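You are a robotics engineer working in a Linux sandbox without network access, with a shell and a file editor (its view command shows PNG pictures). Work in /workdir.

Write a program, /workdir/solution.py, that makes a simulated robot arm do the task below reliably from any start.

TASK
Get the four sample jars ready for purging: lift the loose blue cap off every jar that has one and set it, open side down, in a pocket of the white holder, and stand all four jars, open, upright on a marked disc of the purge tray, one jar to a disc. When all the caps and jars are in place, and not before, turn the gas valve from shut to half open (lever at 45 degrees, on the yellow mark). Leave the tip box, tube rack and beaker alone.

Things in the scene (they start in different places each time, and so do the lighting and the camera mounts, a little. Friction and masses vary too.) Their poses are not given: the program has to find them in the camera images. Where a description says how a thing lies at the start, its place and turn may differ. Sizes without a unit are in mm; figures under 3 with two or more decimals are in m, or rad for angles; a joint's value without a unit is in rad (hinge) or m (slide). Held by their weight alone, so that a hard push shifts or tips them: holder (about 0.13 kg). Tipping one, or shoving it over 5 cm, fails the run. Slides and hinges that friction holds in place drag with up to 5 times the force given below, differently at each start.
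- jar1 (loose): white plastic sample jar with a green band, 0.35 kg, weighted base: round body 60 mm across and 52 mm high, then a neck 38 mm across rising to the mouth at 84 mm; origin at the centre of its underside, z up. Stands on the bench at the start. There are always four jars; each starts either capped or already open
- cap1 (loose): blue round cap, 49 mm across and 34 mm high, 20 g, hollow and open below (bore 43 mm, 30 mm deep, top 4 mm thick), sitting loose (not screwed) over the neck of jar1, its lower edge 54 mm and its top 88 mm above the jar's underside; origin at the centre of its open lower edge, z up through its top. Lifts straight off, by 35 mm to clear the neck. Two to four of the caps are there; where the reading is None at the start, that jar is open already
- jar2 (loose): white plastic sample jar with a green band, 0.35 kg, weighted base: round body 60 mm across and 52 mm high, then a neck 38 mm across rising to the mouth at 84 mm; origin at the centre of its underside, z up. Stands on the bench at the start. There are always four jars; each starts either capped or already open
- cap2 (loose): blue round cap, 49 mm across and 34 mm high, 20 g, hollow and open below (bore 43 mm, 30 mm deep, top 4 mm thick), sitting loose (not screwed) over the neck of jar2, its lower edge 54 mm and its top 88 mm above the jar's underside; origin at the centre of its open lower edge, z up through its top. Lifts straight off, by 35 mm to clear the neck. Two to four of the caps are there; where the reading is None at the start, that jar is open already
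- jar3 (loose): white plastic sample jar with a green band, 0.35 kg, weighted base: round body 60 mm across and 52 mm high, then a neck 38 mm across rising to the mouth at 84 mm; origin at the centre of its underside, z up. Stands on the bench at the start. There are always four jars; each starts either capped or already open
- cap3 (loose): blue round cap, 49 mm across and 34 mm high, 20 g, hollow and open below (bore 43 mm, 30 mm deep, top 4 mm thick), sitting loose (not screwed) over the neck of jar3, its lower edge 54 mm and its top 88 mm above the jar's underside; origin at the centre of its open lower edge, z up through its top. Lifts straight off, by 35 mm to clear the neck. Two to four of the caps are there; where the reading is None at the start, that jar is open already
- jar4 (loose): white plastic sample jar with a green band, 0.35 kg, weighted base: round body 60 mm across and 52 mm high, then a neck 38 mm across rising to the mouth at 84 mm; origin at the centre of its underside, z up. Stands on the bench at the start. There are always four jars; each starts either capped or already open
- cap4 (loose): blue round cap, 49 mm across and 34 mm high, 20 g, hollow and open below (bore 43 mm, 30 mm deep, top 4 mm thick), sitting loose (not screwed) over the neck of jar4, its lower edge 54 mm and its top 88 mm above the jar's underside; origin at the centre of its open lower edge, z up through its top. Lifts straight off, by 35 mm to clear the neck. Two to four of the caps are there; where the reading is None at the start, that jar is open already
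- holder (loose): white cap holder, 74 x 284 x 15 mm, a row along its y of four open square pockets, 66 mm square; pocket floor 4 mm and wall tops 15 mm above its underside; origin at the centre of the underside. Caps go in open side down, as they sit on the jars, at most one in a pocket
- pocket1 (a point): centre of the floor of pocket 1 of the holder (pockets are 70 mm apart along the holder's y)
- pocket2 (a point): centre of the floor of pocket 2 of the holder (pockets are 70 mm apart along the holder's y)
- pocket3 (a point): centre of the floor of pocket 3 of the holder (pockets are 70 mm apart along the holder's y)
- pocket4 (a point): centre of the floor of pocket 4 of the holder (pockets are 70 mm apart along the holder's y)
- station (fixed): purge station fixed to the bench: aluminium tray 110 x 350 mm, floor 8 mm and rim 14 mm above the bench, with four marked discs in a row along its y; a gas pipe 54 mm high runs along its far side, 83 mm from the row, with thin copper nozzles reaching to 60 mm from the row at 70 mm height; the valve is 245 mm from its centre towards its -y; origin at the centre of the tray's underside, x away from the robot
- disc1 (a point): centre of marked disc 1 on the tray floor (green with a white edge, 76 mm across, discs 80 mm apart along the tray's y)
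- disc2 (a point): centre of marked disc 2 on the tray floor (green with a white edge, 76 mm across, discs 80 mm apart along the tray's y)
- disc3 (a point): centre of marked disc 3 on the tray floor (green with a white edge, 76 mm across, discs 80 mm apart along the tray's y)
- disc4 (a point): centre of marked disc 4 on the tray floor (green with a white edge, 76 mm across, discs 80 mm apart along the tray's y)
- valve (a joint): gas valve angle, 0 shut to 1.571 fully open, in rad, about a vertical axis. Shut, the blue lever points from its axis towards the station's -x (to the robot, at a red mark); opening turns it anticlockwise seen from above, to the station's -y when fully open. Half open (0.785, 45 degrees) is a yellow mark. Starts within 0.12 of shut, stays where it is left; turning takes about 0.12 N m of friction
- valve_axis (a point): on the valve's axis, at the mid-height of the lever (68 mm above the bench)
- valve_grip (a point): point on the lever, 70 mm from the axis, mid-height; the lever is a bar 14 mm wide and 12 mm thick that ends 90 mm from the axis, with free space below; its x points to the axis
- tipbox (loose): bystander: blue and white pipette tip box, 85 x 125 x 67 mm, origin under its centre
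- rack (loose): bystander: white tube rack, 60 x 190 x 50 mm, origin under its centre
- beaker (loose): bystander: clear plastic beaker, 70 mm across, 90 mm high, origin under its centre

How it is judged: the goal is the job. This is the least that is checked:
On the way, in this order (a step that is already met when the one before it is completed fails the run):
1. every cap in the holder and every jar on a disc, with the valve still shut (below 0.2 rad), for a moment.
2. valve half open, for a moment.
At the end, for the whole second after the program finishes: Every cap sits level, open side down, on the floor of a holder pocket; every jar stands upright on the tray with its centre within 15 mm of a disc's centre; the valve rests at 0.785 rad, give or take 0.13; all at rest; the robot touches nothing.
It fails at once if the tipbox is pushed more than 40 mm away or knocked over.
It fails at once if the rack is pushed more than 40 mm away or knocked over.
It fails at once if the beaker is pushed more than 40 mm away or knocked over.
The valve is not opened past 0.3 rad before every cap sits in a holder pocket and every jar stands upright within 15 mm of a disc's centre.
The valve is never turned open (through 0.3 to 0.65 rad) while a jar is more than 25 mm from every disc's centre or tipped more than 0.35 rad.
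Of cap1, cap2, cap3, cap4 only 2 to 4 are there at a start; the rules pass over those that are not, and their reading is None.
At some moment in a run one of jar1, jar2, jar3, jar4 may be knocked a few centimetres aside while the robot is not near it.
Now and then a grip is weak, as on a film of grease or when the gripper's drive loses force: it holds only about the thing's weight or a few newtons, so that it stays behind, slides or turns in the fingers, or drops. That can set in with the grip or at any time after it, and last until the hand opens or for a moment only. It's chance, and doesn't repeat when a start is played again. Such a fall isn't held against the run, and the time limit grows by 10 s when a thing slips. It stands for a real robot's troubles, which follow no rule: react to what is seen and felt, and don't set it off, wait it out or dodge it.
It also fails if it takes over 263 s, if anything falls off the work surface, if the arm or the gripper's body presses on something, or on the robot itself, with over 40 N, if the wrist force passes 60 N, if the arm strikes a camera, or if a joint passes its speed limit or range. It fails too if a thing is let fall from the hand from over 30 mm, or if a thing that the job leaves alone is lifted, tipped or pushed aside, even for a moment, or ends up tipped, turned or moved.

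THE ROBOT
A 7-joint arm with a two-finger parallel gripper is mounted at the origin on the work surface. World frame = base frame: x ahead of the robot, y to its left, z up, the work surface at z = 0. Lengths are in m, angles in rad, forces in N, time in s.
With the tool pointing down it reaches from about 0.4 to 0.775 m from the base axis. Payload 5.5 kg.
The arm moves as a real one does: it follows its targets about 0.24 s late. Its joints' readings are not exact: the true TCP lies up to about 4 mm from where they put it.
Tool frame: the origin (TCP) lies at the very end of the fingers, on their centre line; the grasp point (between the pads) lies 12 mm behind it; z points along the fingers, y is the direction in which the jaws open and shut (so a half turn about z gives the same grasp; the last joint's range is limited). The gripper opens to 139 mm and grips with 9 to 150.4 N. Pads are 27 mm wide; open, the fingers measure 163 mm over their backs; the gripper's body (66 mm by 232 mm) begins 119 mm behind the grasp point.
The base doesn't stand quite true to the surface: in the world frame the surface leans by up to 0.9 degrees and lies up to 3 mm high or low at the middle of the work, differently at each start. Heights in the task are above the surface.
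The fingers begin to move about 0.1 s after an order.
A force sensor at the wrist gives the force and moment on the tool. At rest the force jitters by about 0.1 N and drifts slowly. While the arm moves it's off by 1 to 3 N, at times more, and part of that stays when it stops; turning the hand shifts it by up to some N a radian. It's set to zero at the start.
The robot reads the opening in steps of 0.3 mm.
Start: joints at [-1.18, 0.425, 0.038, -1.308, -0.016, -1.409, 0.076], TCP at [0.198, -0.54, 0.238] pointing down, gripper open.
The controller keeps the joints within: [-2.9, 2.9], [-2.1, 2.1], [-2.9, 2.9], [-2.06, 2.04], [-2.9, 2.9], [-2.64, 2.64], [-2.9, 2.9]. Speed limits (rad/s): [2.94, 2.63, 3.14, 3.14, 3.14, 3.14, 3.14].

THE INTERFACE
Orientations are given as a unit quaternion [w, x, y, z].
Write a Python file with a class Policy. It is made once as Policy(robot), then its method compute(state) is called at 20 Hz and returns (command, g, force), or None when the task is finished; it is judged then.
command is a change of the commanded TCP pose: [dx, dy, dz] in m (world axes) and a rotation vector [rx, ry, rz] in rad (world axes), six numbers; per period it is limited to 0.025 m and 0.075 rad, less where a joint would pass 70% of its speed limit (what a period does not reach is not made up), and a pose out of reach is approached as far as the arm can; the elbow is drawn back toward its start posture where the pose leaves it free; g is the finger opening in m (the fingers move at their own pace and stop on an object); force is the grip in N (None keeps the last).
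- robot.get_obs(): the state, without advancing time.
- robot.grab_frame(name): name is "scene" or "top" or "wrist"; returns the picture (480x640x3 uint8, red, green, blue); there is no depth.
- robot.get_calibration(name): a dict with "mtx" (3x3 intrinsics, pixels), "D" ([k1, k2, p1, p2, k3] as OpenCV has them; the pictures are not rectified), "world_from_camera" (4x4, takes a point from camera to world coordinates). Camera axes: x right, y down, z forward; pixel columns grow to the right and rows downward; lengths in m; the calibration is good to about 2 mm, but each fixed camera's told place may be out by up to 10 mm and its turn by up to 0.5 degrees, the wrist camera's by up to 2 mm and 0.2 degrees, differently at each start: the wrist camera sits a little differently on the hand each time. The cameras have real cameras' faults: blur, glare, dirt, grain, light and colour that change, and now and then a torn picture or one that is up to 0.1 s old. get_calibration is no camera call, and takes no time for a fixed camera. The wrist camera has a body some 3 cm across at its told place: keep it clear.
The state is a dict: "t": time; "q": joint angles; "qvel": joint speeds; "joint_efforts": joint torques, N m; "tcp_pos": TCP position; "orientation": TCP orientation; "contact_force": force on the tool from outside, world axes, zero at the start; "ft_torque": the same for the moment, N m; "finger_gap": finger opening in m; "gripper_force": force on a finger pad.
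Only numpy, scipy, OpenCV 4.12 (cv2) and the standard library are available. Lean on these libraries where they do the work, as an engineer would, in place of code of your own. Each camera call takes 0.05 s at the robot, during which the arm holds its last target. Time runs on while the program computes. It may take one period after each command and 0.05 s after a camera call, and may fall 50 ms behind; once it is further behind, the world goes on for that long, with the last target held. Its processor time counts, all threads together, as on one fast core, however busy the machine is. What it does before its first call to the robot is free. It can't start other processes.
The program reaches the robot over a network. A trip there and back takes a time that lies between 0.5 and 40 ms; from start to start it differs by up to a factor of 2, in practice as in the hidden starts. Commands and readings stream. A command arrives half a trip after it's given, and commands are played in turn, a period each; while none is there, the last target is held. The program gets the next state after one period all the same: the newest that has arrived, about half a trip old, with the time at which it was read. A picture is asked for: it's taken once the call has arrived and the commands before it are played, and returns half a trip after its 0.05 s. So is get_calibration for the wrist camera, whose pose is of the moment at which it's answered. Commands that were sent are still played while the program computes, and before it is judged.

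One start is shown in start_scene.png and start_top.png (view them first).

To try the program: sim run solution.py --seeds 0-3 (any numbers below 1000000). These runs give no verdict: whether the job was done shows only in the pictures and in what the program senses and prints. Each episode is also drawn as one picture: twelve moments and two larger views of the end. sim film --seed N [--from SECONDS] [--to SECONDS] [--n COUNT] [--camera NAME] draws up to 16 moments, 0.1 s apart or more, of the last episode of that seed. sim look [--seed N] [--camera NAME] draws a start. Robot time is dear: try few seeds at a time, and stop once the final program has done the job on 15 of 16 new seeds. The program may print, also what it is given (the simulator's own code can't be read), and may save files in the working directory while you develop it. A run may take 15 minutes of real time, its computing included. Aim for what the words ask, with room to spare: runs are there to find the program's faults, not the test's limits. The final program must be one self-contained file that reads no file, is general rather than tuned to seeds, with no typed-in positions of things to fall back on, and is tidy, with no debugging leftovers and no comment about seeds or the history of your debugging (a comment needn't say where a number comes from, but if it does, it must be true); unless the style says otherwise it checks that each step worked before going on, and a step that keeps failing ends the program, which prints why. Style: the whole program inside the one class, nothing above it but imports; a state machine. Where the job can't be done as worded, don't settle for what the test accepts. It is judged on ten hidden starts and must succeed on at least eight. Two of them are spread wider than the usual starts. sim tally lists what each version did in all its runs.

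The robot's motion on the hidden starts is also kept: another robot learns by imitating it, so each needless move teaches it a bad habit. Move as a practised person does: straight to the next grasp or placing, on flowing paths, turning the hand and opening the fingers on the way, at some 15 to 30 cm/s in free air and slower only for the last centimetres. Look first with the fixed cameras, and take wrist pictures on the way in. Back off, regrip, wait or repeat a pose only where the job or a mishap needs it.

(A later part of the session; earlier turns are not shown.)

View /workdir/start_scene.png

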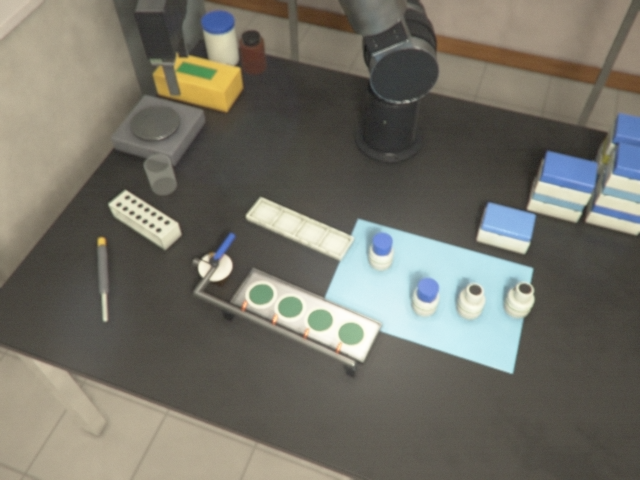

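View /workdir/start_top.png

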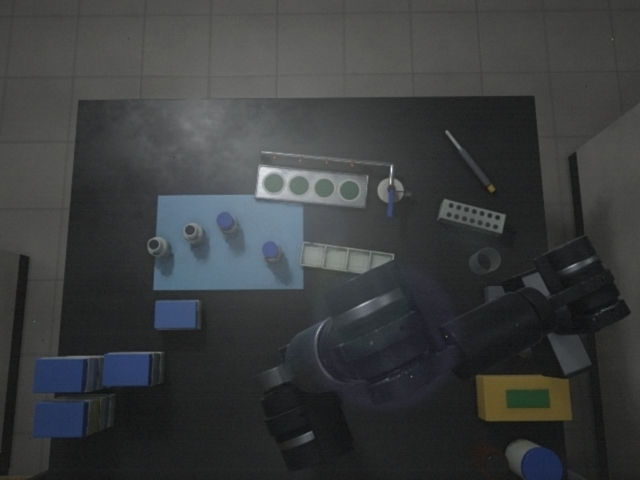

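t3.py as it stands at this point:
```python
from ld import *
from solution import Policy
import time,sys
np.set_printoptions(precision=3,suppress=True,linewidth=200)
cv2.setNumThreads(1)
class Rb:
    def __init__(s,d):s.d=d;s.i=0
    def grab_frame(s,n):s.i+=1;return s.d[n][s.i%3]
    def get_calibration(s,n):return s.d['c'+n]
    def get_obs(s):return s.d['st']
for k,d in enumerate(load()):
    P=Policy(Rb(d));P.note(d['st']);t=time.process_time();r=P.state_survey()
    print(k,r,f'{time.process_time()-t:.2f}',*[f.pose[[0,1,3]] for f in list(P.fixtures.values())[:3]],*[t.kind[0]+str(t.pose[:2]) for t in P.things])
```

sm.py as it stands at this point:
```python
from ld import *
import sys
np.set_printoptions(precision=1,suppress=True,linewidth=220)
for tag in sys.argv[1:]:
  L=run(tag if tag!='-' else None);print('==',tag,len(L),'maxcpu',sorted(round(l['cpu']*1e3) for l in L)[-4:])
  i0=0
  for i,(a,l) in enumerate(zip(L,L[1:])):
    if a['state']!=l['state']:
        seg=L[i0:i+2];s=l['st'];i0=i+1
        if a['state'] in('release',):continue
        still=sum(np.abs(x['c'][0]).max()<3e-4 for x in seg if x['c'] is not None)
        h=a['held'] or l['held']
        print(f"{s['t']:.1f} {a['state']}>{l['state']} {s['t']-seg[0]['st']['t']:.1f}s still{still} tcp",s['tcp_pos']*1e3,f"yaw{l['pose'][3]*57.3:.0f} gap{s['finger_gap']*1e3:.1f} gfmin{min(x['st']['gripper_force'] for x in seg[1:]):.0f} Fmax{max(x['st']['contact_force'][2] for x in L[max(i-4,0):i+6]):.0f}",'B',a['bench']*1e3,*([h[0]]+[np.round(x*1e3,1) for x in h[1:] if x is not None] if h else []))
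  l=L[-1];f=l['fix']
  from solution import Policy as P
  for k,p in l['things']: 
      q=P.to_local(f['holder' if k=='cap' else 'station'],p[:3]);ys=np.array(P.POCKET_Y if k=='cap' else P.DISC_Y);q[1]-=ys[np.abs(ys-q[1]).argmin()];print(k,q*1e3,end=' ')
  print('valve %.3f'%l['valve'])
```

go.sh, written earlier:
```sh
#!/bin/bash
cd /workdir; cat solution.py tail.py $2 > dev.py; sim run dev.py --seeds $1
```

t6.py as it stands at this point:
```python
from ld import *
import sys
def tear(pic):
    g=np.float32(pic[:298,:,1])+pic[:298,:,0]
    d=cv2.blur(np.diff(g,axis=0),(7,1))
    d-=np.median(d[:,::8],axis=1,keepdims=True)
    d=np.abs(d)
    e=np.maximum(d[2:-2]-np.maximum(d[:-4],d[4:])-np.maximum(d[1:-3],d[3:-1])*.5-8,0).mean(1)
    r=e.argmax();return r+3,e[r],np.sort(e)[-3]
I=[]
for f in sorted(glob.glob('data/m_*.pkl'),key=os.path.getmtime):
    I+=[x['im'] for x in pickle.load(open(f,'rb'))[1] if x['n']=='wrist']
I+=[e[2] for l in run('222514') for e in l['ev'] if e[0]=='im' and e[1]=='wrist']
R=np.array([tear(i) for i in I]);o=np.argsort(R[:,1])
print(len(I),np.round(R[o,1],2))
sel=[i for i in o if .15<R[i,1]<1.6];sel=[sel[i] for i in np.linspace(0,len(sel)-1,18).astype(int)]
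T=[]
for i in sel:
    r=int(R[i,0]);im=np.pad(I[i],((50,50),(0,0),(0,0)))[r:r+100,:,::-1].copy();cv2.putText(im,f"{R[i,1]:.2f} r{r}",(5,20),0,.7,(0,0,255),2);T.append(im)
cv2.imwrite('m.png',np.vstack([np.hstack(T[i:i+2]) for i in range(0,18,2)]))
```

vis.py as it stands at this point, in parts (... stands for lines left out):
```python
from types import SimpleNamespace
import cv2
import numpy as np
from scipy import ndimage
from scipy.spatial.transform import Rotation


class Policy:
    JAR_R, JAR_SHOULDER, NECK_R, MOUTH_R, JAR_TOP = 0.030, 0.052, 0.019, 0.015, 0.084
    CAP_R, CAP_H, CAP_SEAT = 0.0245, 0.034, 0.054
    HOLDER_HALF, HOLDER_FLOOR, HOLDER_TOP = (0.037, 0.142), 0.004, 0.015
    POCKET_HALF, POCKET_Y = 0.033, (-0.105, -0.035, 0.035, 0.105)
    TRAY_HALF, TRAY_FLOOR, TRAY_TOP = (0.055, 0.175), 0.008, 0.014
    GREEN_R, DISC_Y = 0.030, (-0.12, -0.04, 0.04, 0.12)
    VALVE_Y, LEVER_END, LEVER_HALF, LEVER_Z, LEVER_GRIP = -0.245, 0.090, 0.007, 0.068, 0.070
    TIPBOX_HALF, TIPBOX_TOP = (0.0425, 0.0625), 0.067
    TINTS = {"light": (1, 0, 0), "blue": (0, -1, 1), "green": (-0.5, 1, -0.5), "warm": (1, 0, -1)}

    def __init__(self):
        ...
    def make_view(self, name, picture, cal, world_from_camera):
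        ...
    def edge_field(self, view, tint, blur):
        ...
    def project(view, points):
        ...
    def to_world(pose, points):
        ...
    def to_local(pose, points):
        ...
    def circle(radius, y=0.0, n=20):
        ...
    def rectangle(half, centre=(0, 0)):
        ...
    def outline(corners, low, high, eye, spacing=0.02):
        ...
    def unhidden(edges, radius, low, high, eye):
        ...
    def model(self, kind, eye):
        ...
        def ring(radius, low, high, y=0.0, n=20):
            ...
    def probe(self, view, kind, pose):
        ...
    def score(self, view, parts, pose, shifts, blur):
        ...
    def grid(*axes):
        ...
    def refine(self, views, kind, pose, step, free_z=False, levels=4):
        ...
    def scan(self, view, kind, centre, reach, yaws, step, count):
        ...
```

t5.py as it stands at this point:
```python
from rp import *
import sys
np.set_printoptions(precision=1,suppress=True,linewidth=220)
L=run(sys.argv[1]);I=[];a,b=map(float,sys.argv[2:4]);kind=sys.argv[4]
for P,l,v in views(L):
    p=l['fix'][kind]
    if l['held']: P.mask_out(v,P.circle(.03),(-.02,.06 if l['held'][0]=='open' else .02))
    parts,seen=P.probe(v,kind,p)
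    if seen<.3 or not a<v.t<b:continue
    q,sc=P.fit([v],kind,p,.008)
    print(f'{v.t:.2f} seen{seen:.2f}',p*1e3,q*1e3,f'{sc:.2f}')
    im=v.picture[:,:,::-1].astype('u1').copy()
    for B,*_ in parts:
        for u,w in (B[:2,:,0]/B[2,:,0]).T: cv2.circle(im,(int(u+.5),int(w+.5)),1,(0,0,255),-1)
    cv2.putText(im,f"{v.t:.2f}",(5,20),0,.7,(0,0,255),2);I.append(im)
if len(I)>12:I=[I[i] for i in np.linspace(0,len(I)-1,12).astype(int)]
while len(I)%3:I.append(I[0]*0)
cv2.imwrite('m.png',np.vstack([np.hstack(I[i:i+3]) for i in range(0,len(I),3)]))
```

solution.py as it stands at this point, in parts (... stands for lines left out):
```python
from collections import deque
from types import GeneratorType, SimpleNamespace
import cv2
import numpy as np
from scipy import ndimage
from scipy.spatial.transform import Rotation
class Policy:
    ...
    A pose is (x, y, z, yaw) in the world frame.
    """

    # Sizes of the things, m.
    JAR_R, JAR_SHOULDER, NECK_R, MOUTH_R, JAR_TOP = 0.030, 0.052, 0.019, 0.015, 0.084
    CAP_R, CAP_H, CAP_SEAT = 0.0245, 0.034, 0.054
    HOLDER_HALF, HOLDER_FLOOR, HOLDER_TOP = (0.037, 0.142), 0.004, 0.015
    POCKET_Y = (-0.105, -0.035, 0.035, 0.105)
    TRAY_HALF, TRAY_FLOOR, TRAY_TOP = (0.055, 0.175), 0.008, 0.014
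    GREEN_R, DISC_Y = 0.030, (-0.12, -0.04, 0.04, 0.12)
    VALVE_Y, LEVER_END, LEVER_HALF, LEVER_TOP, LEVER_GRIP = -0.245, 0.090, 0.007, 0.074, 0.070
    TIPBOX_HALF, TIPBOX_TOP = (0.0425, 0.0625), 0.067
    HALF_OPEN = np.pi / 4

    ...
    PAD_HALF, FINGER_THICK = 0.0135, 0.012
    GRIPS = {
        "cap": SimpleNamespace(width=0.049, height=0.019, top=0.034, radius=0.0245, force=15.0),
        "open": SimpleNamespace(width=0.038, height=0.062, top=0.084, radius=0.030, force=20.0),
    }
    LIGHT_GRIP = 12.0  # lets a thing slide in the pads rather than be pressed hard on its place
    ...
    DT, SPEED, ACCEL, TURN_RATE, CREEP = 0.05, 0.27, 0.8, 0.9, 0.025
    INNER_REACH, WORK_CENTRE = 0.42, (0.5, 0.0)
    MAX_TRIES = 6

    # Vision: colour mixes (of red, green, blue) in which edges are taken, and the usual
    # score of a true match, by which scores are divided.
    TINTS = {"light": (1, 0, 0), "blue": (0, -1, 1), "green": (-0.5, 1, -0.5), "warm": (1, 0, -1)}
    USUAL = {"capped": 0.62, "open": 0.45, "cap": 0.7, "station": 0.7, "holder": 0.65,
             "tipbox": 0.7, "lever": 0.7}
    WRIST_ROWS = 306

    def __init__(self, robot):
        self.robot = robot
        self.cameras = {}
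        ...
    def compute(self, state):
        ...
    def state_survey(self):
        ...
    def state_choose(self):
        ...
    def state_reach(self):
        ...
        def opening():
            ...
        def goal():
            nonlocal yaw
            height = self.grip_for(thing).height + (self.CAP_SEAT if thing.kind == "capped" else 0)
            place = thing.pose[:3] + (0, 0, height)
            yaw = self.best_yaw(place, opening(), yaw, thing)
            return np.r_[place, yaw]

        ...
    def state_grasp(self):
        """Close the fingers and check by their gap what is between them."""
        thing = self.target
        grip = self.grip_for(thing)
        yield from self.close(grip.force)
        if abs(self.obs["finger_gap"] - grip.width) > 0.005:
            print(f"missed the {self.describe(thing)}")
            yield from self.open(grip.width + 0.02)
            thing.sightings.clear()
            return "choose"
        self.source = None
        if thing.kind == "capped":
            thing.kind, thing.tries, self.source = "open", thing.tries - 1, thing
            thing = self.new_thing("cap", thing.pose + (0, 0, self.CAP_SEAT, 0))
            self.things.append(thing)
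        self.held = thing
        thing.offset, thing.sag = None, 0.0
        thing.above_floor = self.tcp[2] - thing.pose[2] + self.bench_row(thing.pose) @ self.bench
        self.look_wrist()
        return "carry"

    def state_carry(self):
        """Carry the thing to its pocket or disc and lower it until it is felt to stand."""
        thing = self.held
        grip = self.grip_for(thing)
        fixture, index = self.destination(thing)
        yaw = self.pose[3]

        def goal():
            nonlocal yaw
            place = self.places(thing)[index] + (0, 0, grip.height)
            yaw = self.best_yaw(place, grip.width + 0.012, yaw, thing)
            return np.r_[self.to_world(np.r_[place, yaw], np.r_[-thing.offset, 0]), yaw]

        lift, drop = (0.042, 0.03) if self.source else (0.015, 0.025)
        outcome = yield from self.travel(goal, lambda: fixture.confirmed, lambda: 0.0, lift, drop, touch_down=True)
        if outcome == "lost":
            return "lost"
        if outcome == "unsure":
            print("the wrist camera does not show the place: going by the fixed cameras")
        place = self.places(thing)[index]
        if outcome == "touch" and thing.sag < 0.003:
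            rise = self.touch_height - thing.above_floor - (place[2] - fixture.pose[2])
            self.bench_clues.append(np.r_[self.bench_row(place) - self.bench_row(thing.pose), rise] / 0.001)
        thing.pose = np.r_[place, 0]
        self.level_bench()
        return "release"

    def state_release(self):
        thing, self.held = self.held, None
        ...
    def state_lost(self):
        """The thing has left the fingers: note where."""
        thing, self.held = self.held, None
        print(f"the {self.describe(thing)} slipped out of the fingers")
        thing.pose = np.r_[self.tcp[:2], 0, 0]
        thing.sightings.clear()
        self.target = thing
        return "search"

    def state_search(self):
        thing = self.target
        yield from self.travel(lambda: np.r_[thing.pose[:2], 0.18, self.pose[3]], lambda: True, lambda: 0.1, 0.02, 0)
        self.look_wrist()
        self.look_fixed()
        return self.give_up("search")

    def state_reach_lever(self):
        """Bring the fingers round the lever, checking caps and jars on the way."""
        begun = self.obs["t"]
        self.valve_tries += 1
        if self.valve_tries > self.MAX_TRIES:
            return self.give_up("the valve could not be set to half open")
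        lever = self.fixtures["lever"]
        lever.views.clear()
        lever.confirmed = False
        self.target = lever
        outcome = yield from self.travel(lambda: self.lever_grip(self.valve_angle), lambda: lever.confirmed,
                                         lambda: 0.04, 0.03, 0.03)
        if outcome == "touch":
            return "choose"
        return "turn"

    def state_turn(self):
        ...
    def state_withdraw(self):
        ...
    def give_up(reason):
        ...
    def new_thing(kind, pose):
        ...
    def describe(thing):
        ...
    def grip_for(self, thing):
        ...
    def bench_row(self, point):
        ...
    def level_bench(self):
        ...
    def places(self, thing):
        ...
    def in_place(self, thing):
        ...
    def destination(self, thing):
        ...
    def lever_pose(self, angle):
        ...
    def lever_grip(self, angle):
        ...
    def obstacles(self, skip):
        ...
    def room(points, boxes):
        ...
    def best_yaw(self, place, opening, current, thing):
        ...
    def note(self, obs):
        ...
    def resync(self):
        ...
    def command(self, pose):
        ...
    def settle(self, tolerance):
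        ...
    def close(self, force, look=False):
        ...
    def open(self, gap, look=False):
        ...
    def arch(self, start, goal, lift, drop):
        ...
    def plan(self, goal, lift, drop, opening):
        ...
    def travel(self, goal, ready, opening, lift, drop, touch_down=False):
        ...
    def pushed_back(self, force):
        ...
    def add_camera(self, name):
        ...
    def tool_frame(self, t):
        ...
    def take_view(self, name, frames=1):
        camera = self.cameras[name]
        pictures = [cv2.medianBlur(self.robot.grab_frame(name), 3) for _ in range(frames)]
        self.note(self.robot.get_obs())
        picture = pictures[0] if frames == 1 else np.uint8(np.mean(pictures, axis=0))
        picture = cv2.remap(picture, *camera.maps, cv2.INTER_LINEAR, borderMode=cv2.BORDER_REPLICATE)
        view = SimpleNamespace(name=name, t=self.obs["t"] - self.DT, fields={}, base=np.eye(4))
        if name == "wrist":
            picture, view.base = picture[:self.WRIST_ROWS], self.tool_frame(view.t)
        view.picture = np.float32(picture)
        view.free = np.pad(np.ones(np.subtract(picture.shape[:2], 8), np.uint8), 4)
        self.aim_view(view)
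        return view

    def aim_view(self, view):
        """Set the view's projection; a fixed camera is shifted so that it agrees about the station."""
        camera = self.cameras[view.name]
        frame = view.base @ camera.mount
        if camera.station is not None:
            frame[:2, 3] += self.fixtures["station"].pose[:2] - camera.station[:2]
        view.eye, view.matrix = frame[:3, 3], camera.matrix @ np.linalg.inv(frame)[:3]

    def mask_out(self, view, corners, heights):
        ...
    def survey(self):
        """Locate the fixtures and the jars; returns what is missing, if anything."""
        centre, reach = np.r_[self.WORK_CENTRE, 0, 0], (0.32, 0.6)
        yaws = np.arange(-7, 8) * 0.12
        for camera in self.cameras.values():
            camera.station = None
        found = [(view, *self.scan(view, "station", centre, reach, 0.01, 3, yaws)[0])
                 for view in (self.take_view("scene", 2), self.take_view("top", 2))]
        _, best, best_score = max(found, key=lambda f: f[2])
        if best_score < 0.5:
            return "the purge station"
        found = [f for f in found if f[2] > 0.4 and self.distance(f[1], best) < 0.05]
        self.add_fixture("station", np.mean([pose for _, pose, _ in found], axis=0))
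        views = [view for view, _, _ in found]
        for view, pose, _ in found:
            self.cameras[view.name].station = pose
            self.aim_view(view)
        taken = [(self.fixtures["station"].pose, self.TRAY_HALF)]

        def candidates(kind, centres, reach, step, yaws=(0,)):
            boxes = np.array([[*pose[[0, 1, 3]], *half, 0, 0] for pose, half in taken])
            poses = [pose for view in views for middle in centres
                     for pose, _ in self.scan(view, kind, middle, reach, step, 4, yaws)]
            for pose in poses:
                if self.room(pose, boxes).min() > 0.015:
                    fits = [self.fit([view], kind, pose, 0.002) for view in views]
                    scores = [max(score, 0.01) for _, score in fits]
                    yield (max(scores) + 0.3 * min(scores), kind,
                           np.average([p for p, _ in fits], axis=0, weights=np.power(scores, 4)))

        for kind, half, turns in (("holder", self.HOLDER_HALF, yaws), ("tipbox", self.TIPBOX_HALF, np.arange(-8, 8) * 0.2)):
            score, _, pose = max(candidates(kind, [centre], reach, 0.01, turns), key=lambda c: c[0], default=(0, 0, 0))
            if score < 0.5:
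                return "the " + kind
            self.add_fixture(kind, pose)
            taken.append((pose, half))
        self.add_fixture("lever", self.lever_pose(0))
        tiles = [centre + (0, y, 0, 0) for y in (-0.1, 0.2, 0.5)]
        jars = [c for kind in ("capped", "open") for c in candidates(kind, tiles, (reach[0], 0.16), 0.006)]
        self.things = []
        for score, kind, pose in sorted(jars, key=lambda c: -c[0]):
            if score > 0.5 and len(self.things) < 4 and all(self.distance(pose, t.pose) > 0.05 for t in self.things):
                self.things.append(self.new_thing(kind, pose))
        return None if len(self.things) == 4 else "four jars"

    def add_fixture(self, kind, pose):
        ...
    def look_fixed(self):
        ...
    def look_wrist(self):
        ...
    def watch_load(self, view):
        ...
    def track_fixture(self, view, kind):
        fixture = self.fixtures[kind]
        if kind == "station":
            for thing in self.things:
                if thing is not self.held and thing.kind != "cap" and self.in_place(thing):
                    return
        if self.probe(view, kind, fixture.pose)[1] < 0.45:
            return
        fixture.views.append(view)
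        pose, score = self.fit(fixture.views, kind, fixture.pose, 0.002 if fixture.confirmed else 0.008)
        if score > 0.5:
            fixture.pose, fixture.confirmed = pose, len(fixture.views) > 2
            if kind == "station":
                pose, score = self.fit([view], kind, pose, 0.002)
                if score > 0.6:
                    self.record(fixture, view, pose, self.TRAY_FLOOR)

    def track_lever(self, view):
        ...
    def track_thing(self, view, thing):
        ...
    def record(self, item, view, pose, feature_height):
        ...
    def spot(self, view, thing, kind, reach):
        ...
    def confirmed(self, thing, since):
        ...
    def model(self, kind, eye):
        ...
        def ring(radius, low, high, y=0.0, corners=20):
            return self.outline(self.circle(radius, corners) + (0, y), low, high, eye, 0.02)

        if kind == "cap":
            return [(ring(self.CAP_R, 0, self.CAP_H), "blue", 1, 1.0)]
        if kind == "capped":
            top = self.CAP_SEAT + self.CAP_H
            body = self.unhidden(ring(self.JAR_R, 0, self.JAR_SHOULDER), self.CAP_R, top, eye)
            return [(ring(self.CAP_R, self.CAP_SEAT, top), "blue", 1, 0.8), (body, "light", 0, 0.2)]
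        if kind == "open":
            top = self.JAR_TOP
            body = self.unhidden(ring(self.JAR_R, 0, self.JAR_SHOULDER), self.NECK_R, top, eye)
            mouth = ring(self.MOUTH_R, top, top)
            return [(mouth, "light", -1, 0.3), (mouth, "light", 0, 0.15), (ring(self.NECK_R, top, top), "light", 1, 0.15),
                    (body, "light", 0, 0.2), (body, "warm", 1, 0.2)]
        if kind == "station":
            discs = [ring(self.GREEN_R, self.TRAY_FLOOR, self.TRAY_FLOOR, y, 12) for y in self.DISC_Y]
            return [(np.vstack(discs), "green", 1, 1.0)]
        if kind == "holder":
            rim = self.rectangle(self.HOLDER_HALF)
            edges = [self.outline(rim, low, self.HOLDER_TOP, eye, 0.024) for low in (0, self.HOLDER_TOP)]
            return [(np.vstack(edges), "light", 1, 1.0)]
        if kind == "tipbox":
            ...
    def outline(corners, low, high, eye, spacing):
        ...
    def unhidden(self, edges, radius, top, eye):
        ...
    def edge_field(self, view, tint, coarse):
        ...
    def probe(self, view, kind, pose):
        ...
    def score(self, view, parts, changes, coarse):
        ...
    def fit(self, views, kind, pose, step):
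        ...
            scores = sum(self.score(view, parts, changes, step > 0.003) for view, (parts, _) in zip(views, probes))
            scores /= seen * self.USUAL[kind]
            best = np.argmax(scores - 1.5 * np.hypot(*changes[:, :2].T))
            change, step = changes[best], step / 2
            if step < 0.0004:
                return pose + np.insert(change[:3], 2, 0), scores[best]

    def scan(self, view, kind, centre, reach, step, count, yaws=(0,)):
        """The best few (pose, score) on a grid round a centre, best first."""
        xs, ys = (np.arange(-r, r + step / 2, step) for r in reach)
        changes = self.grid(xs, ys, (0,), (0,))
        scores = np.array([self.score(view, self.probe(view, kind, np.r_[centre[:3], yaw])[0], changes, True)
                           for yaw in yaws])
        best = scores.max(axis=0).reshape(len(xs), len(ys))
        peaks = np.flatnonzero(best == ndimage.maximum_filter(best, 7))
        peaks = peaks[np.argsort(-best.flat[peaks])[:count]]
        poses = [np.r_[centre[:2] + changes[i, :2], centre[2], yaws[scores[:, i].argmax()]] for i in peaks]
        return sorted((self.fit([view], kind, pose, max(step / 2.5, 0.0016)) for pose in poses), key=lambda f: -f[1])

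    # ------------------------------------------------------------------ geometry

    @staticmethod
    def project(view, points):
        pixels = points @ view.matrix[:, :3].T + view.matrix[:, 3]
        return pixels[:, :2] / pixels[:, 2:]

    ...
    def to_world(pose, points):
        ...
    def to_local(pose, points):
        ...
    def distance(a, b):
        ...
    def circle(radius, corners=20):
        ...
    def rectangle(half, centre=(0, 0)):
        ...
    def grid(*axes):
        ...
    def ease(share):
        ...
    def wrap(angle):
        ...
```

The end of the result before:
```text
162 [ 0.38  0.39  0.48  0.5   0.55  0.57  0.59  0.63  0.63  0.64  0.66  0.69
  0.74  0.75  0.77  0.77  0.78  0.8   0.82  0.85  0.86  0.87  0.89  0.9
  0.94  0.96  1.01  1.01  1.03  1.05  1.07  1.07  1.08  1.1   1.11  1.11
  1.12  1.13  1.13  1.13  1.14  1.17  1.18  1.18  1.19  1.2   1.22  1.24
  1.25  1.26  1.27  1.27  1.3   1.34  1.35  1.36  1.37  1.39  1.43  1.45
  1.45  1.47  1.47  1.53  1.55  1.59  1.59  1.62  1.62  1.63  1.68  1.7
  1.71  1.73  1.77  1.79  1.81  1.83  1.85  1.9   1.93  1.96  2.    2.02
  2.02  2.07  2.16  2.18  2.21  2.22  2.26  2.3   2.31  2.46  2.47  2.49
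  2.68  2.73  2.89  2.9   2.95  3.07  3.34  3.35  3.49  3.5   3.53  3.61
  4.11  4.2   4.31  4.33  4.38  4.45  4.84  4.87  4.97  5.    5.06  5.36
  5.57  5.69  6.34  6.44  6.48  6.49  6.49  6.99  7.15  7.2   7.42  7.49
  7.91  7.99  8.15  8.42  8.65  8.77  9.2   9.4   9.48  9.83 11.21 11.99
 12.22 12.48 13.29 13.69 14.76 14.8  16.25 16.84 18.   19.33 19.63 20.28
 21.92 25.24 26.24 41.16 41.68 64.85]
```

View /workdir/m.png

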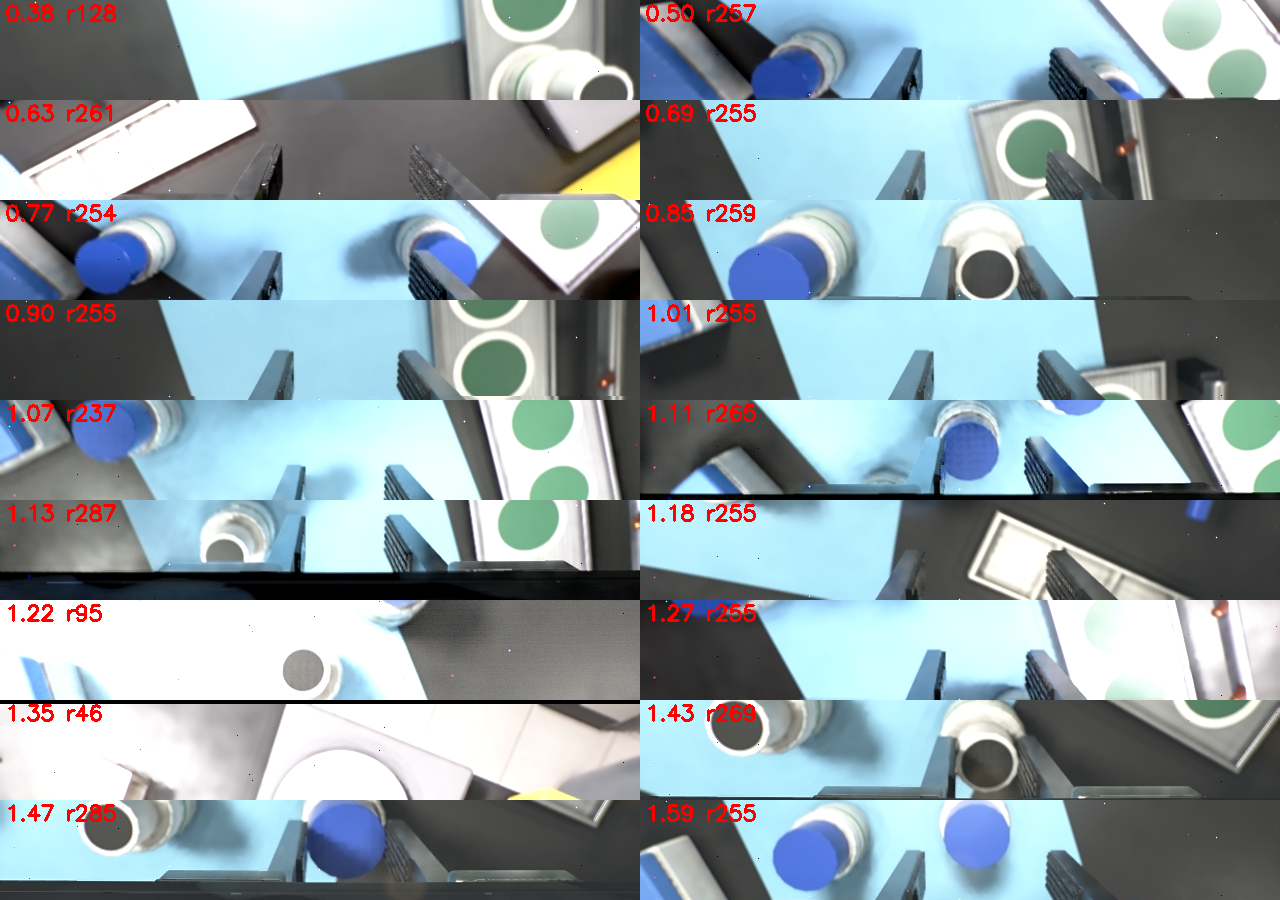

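```bash
cd /workdir; python3 - <<'E'
s=open('t6.py').read()
s=s.replace("np.maximum(d[2:-2]-np.maximum(d[:-4],d[4:])-np.maximum(d[1:-3],d[3:-1])*.5-8,0)","np.clip(d[2:-2]-3*(d[1:-3]+d[3:-1])-10,0,30)")
s=s.replace("    d-=np.median(d[:,::8],axis=1,keepdims=True)\n","").replace(".15<R[i,1]<1.6",".12<R[i,1]<2")
open('t6.py','w').write(s)
E
python3 t6.py
```

View /workdir/m.png

```text
162 [0.   0.   0.   0.   0.   0.   0.   0.   0.   0.   0.   0.   0.   0.
 0.   0.   0.   0.   0.   0.   0.   0.   0.   0.   0.   0.   0.   0.
 0.   0.   0.   0.   0.   0.01 0.01 0.01 0.01 0.01 0.01 0.01 0.01 0.01
 0.01 0.01 0.01 0.01 0.01 0.01 0.01 0.01 0.01 0.02 0.02 0.02 0.02 0.02
 0.02 0.02 0.02 0.03 0.03 0.03 0.04 0.04 0.04 0.04 0.04 0.04 0.04 0.04
 0.04 0.04 0.04 0.04 0.05 0.05 0.05 0.05 0.05 0.05 0.05 0.06 0.06 0.07
 0.07 0.08 0.08 0.08 0.08 0.09 0.09 0.09 0.09 0.09 0.09 0.1  0.1  0.1
 0.11 0.11 0.13 0.13 0.14 0.15 0.17 0.17 0.18 0.19 0.19 0.2  0.22 0.35
 0.37 0.43 0.44 0.5  0.52 0.54 0.54 0.56 0.65 0.74 0.89 0.98 1.07 1.13
 1.25 1.48 1.49 1.57 1.59 1.6  1.64 1.86 1.97 2.01 2.01 2.09 2.25 2.29
 2.4  2.68 2.81 2.82 2.86 2.88 2.88 3.11 3.27 3.47 3.56 3.65 3.67 4.
 4.43 5.04 5.38 5.42 5.57 6.95 7.06 9.55]
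```

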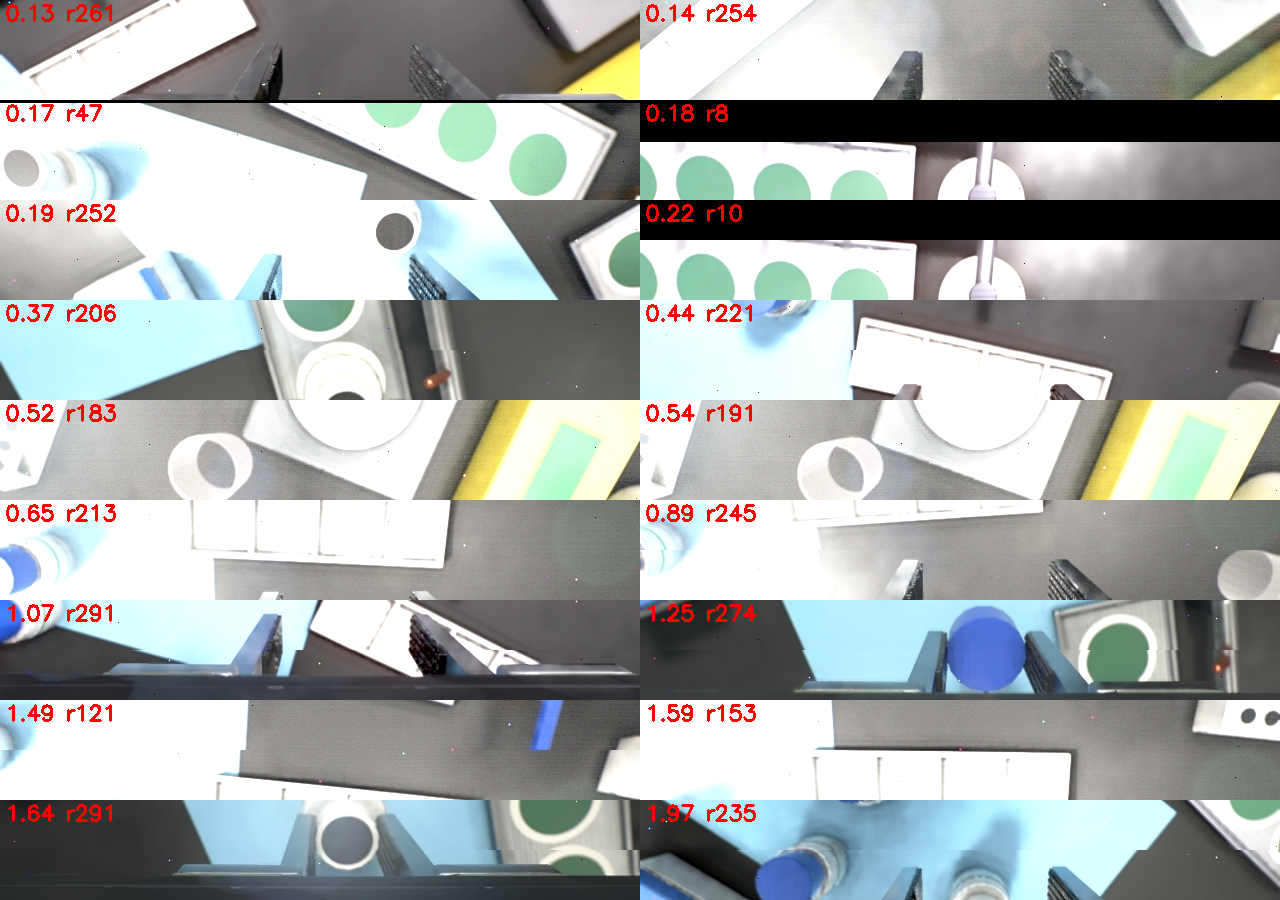

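```bash
cd /workdir; python3 - <<'E'
s=open('solution.py').read()
def rep(a,b):
    global s
    assert s.count(a)==1,a
    s=s.replace(a,b)
def between(a,b,c):
    global s
    i=s.index(a);j=s.index(b,i);s=s[:i]+c+s[j:]
between("        pictures = [cv2.medianBlur","    def aim_view",'''        pictures = [self.robot.grab_frame(name) for _ in range(frames)]
        self.note(self.robot.get_obs())
        picture = pictures[0] if frames == 1 else np.uint8(np.mean(pictures, axis=0))
        picture = cv2.remap(cv2.medianBlur(picture, 3), *camera.maps, cv2.INTER_LINEAR, borderMode=cv2.BORDER_REPLICATE)
        view = SimpleNamespace(name=name, t=self.obs["t"] - self.DT, fields={}, base=np.eye(4))
        if name == "wrist":
            picture, view.base = picture[:self.WRIST_ROWS], self.tool_frame(view.t)
        view.picture = np.float32(picture)
        view.free = np.pad(np.ones(np.subtract(picture.shape[:2], 8), np.uint8), 4)
        if name == "wrist" and np.linalg.norm(self.tcp - view.base[:3, 3]) > 0.001:
            view.free[self.whole_rows(pictures[0]):] = 0
        self.aim_view(view)
        return view

    def whole_rows(self, picture):
        """The rows above a tear, which is sharper than any real edge; the rest is from an older moment."""
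        grey = np.float32(picture[:self.WRIST_ROWS - 8, :, 0]) + picture[:self.WRIST_ROWS - 8, :, 1]
        jump = np.abs(cv2.blur(np.diff(grey, axis=0), (7, 1)))
        sharp = np.clip(jump[1:-1] - 3 * (jump[:-2] + jump[2:]) - 10, 0, 30).mean(axis=1)
        return sharp.argmax() if sharp.max() > 0.3 else len(picture)

''')
between("    def scan(self","    # ------------------------------------------------------------------ geometry",'''    def scan(self, views, kind, centre, reach, step, count, yaws=(0,)):
        """The best few (pose, score) on a grid round a centre, best first."""
        xs, ys = (np.arange(-(r // step), r // step + 1) * step for r in reach)
        changes = self.grid(xs, ys, (0,), (0,))
        scores = np.array([sum(self.score(view, self.probe(view, kind, np.r_[centre[:3], yaw])[0], changes, True)
                               for view in views) for yaw in yaws])
        best = (scores.max(axis=0) - 1e-3 * np.hypot(*changes[:, :2].T)).reshape(len(xs), len(ys))
        peaks = np.flatnonzero(best == ndimage.maximum_filter(best, 7))
        peaks = peaks[np.argsort(-best.flat[peaks])[:count]]
        poses = [np.r_[centre[:2] + changes[i, :2], centre[2], yaws[scores[:, i].argmax()]] for i in peaks]
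        return sorted((self.fit(views, kind, pose, max(step / 2.5, 0.0016)) for pose in poses), key=lambda f: -f[1])

''')
s=s.replace("self.scan(view,","self.scan([view],")
rep("""        pose, score = self.fit(fixture.views, kind, fixture.pose, 0.002 if fixture.confirmed else 0.008)
""","""        reach = 0.015 if fixture.confirmed else 0.03
        pose, score = self.scan(fixture.views, kind, fixture.pose, (reach, reach), 0.003, 1, fixture.pose[3:])[0]
""")
rep("""            return [(np.vstack(edges), "light", 1, 1.0)]
""","""            pockets = [self.outline(self.rectangle(self.POCKET_HALF, (0, y)), self.HOLDER_TOP, self.HOLDER_TOP, eye, 0.024)
                       for y in self.POCKET_Y]
            return [(np.vstack(edges), "light", 1, 0.7), (np.vstack(pockets), "light", -1, 0.3)]
""")
rep("    POCKET_Y = (-0.105, -0.035, 0.035, 0.105)","    POCKET_HALF, POCKET_Y = 0.033, (-0.105, -0.035, 0.035, 0.105)")
rep('"holder": 0.65','"holder": 0.5')
rep("return np.r_[self.to_world(np.r_[place, yaw], np.r_[-thing.offset, 0]), yaw]","return np.r_[place, yaw]")
rep("""        if outcome == "touch" and thing.sag < 0.003:
            rise = self.touch_height - thing.above_floor - (place[2] - fixture.pose[2])
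            self.bench_clues""","""        if outcome == "touch" and thing.sag < 0.003:
            rise = self.touch_height - thing.above_floor - (place[2] - fixture.pose[2])
            expected = (self.bench_row(place) - self.bench_row(thing.pose)) @ self.bench
            if thing.kind == "cap" and rise > expected + 0.007 and not thing.retried:
                print("the cap seems to stand on a wall of the holder: looking again")
                thing.retried, fixture.confirmed = True, False
                fixture.views.clear()
                return "carry"
            self.bench_clues""")
rep("thing.offset, thing.sag = None, 0.0","thing.offset, thing.sag, thing.retried = None, 0.0, False")
open('solution.py','w').write(s)
E
sed -i 's/q,sc=P.fit(\[v\],kind,p,.008)/q,sc=P.scan([v],kind,p,(.02,.02),.003,1,p[3:])[0]/' t5.py; python3 t5.py 222514 0 29 holder;  OMP_NUM_THREADS=1 python3 t3.py | cut -c1-70
```

```text
1.75 seen0.54 [ 381.8 -217.3    0.  -235. ] [ 381.4 -218.1    0.  -231. ] 1.21
2.71 seen0.92 [ 383.3 -207.8    0.5 -210. ] [ 381.5 -218.6    0.5 -226. ] 1.59
2.96 seen0.74 [ 383.8 -207.8    1.1 -220. ] [ 381.6 -218.6    1.1 -232. ] 1.54
3.21 seen0.47 [ 383.8 -208.3    2.4 -225. ] [ 381.8 -218.9    2.4 -233. ] 1.44
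6.02 seen0.51 [ 384.3 -208.8    2.1 -225. ] [ 381.7 -220.     2.1 -233. ] 1.47
7.58 seen0.73 [ 385.3 -206.8    3.6 -230. ] [ 382.3 -220.     3.6 -230. ] 1.29
7.83 seen0.54 [ 384.8 -208.8    3.7 -230. ] [ 382.2 -219.6    3.7 -234. ] 1.24
22.93 seen0.36 [ 384.8 -208.8    1.4 -230. ] [ 384.8 -220.8    1.4 -230. ] 0.00
24.18 seen0.40 [ 384.8 -208.8    4.5 -230. ] [ 383.6 -218.2    4.5 -234. ] 1.29
0 choose 0.76 [0.658 0.149 0.107] [ 0.519 -0.211 -0.115] [ 0.241  0.36
1 choose 0.69 [ 0.686 -0.033 -0.12 ] [ 0.477 -0.103 -0.013] [ 0.281  0
2 choose 0.72 [ 0.677 -0.002 -0.105] [ 0.417 -0.186 -0.198] [0.223 0.3
3 choose 0.72 [ 0.607 -0.001 -0.098] [ 0.393 -0.206 -0.228] [0.242 0.3
4 choose 0.70 [ 0.526 -0.064  0.02 ] [ 0.368 -0.291 -0.19 ] [0.304 0.4
5 choose 0.69 [ 0.693  0.013 -0.053] [ 0.524 -0.092 -0.236] [ 0.286  0
6 choose 0.67 [ 0.659 -0.026 -0.02 ] [ 0.516 -0.077 -0.136] [0.262 0.3
7 choose 0.68 [ 0.646 -0.015  0.07 ] [ 0.434 -0.101 -0.132] [ 0.289  0
8 choose 0.68 [ 0.684  0.015 -0.068] [ 0.438 -0.205  0.025] [0.262 0.3
9 choose 0.68 [0.655 0.039 0.068] [ 0.533 -0.143  0.052] [ 0.284  0.34
10 choose 0.66 [ 0.601  0.009 -0.09 ] [ 0.46  -0.267  0.027] [0.252 0.
11 choose 0.39 [ 0.678 -0.005 -0.115] [ 0.413 -0.1   -0.21 ] [ 0.274  
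12 choose 0.63 [ 0.679  0.014 -0.085] [ 0.498 -0.188 -0.217] [ 0.269  
13 choose 0.62 [ 0.621  0.031 -0.055] [ 0.409 -0.177 -0.252] [0.269 0.
14 choose 0.61 [0.647 0.006 0.092] [ 0.501 -0.224 -0.008] [ 0.279  0.4
15 choose 0.60 [ 0.572 -0.001 -0.107] [ 0.422 -0.095 -0.134] [0.282 0.
16 choose 0.58 [ 0.605  0.063 -0.035] [ 0.434 -0.27   0.027] [ 0.265  
17 choose 0.61 [ 0.632 -0.043 -0.028] [ 0.469 -0.145 -0.046] [ 0.286  
18 choose 0.60 [ 0.685  0.073 -0.105] [ 0.482 -0.166 -0.069] [ 0.326  
19 choose 0.66 [ 0.684 -0.013 -0.103] [ 0.532 -0.155 -0.067] [ 0.242  
20 choose 0.67 [0.551 0.02  0.003] [ 0.431 -0.192  0.075] [0.271 0.36 
21 choose 0.75 [ 0.563  0.111 -0.1  ] [ 0.381 -0.281 -0.215] [0.235 0.
22 choose 0.67 [ 0.579 -0.072  0.03 ] [ 0.404 -0.24   0.02 ] [ 0.248  
23 choose 0.68 [ 0.627  0.088 -0.103] [ 0.415 -0.14  -0.186] [ 0.238
```

```bash
cd /workdir; rm runs/*; sed -i 's/"holder": 0.5/"holder": 0.55/' solution.py; ./go.sh 2; python3 sm.py -
```

```text
seed 2: ran (23.5 s, 0.92 s of it while the program computed)
  peaks (forces smoothed over 0.04 s; joint_speed as a share of its limit): {'wrist_N': 22.2, 'joint_speed': 0.22}
  printed:
    222688_12162
    the cap at [0.54 0.35] slipped out of the fingers
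    stopped: search
    reach@0.0 carry@4.7 reach@7.7 carry@10.2 reach@12.6 carry@15.3 reach@17.9 carry@20.9 search@21.4 end@22.1
seed 2 drawn, picture: /workdir/pics/film_32_2.png
1 run
== - 370 maxcpu [46, 54, 56, 907]
4.4 reach>grasp 4.4s still7 tcp [477.9  25.   80.5] yaw17 gap76.9 gfmin0 Fmax0 B [ 4.3  6.3 -1. ]
4.7 grasp>carry 0.3s still6 tcp [478.   25.4  77.8] yaw17 gap49.0 gfmin0 Fmax15 B [ 4.3  6.3 -1. ] cap [ 0.5 -0.1] 0.0
7.5 carry>release 2.8s still1 tcp [ 373.6 -253.7   22.7] yaw17 gap49.0 gfmin12 Fmax20 B [ 2.5  5.8 -0. ] cap [ 0.5 -0.1] [-6.4 -2.2] 0.0
9.9 reach>grasp 2.2s still7 tcp [478.6  24.4  67.8] yaw23 gap65.9 gfmin0 Fmax0 B [2.7 9.5 7.8]
10.2 grasp>carry 0.3s still6 tcp [479.3  25.3  65.6] yaw23 gap37.6 gfmin0 Fmax17 B [2.7 9.5 7.8] open [0. 0.] 0.0
12.4 carry>release 2.2s still1 tcp [ 588.9 -128.7   71.8] yaw23 gap37.6 gfmin12 Fmax23 B [2.7 8.9 8.2] open [0. 0.] [-0.5  0.2] 0.0
15.0 reach>grasp 2.4s still8 tcp [442.9 168.1  69.1] yaw70 gap65.9 gfmin0 Fmax0 B [2.6 7.5 9.1]
15.3 grasp>carry 0.3s still6 tcp [442.6 168.   66.4] yaw70 gap37.6 gfmin0 Fmax14 B [2.6 7.5 9.1] open [ 0.6 -0.3] 0.0
17.7 carry>release 2.4s still1 tcp [596.8 -49.3  71.8] yaw70 gap37.6 gfmin12 Fmax23 B [2.6 7.5 9.1] open [ 0.6 -0.3] [ 0.6 -0.3] 0.0
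20.6 reach>grasp 2.7s still6 tcp [537.4 344.7  83.1] yaw70 gap76.9 gfmin0 Fmax0 B [ 2.7  5.9 11.3]
20.9 grasp>carry 0.3s still6 tcp [537.8 345.4  81. ] yaw70 gap49.0 gfmin0 Fmax13 B [ 2.7  5.9 11.3] cap [0.5 0.2] 0.0
21.4 carry>search 0.5s still0 tcp [536.8 344.4  98.1] yaw70 gap40.0 gfmin0 Fmax1 B [ 2.7  5.9 11.3] cap [0.5 0.2] 0.0
22.1 search>end 0.8s still6 tcp [536.8 344.5 176.8] yaw70 gap61.1 gfmin0 Fmax2 B [ 2.7  5.9 11.3]
open [0.  0.  7.5] open [ 0.5 -0.8  6.6] capped [-226.   238.1    3.2] capped [-98.6 226.    3.6] cap [-0.   0.   3.6] cap [ 22.2 479.2   7.3] valve 0.000
```

```bash
cd /workdir; python3 - <<'E'
s=open('solution.py').read()
def rep(a,b):
    global s
    assert s.count(a)==1,a
    s=s.replace(a,b)
def between(a,b,c):
    global s
    i=s.index(a);j=s.index(b,i);s=s[:i]+c+s[j:]
between("    def state_search","    def state_reach_lever",'''    def state_search(self):
        """Look for the target from above, then from higher up and with the fixed cameras."""
        thing, begun = self.target, self.obs["t"]
        for height in (0.14, 0.22):
            above = np.r_[thing.pose[:2], height, self.pose[3]]
            yield from self.travel(lambda: above, lambda: True, lambda: 0.08, 0.02, 0)
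            for _ in range(3):
                self.look_wrist()
                if thing.kind == "cap" and self.source and self.source.kind == "capped":
                    self.things.remove(thing)
                    self.source = None
                    return "choose"
                if self.confirmed(thing, begun):
                    return "choose"
        self.take_view("scene")
        self.take_view("top")
        return self.give_up("search")

''')
rep("""        thing.pose = np.r_[self.tcp[:2], 0, 0]
""","""        thing.pose = np.r_[self.tcp[:2], 0, 0]
        self.level_bench()
""")
open('solution.py','w').write(s)
E
time ./go.sh 0-3; python3 sm.py $(ls runs/*.pkl | tail -4 | xargs -n1 basename) | grep -v '^[0-9.]* grasp'
```

```text
seed 0: ran (64.88 s, 0.99 s of it while the program computed)
  peaks (forces smoothed over 0.04 s; joint_speed as a share of its limit): {'wrist_N': 22.83, 'joint_speed': 0.31}
  printed:
    222761_16492
    done: caps and jars in place, valve at 0.77 rad
    reach@0.0 carry@5.6 reach@8.6 carry@11.3 reach@14.5 carry@20.5 reach@23.6 carry@26.6 reach@30.0 carry@33.1 reach@35.8 carry@39.0 reach@42.2 carry@45.8 reach_lever@48.8 turn@52.4 reach@53.0 carry@55.9 reach_lever@57.4 turn@60.6 withdraw@62.7 end@63.5
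seed 1: ran (60.58 s, 0.9 s of it while the program computed)
  peaks (forces smoothed over 0.04 s; joint_speed as a share of its limit): {'wrist_N': 21.99, 'joint_speed': 0.25}
  printed:
    222761_16497
    done: caps and jars in place, valve at 0.77 rad
    reach@0.0 carry@5.2 reach@8.7 carry@11.9 reach@14.3 carry@16.7 reach@20.5 carry@24.0 reach@26.4 carry@29.0 reach@32.5 carry@35.7 reach@38.4 carry@42.3 reach@46.4 carry@50.2 reach_lever@52.8 turn@56.1 withdraw@58.4 end@59.2
seed 2: ran (51.99 s, 1.06 s of it while the program computed)
  peaks (forces smoothed over 0.04 s; joint_speed as a share of its limit): {'wrist_N': 22.77, 'joint_speed': 0.25}
  printed:
    222761_16496
    done: caps and jars in place, valve at 0.78 rad
    reach@0.0 carry@4.8 reach@7.8 carry@10.3 reach@12.7 carry@15.4 reach@18.0 carry@21.3 reach@25.1 carry@28.6 reach@31.3 carry@34.2 reach@37.7 carry@41.0 reach_lever@43.7 turn@47.5 withdraw@49.8 end@50.6
seed 3: ran (49.35 s, 1.07 s of it while the program computed)
  peaks (forces smoothed over 0.04 s; joint_speed as a share of its limit): {'wrist_N': 25.99, 'joint_speed': 0.48}
  printed:
    222761_16498
    done: caps and jars in place, valve at 0.76 rad
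    reach@0.0 carry@5.3 reach@8.9 carry@12.5 reach@15.4 carry@19.0 reach@22.7 carry@26.0 reach@29.1 carry@32.2 reach@35.1 carry@38.4 reach_lever@41.5 turn@44.9 withdraw@47.1 end@48.0
seed 0 drawn, picture: /workdir/pics/film_36_0.png
seed 1 drawn, picture: /workdir/pics/film_36_1.png
seed 2 drawn, picture: /workdir/pics/film_36_2.png
seed 3 drawn, picture: /workdir/pics/film_36_3.png
4 run

real	2m41.651s
user	0m0.029s
sys	0m0.010s
Traceback (most recent call last):
  File "/workdir/sm.py", line 5, in <module>
    L=run(tag if tag!='-' else None);print('==',tag,len(L),'maxcpu',sorted(round(l['cpu']*1e3) for l in L)[-4:])
  File "/workdir/ld.py", line 5, in run
    f=sorted(glob.glob('/workdir/runs/*.pkl'),key=os.path.getmtime)[-1] if not tag else glob.glob(f'/workdir/runs/{tag}*.pkl')[0]
                                                                                        ~~~~~~~~~~~~~~~~~~~~~~~~~~~~~~~~~~~~~~^^^
IndexError: list index out of range
```

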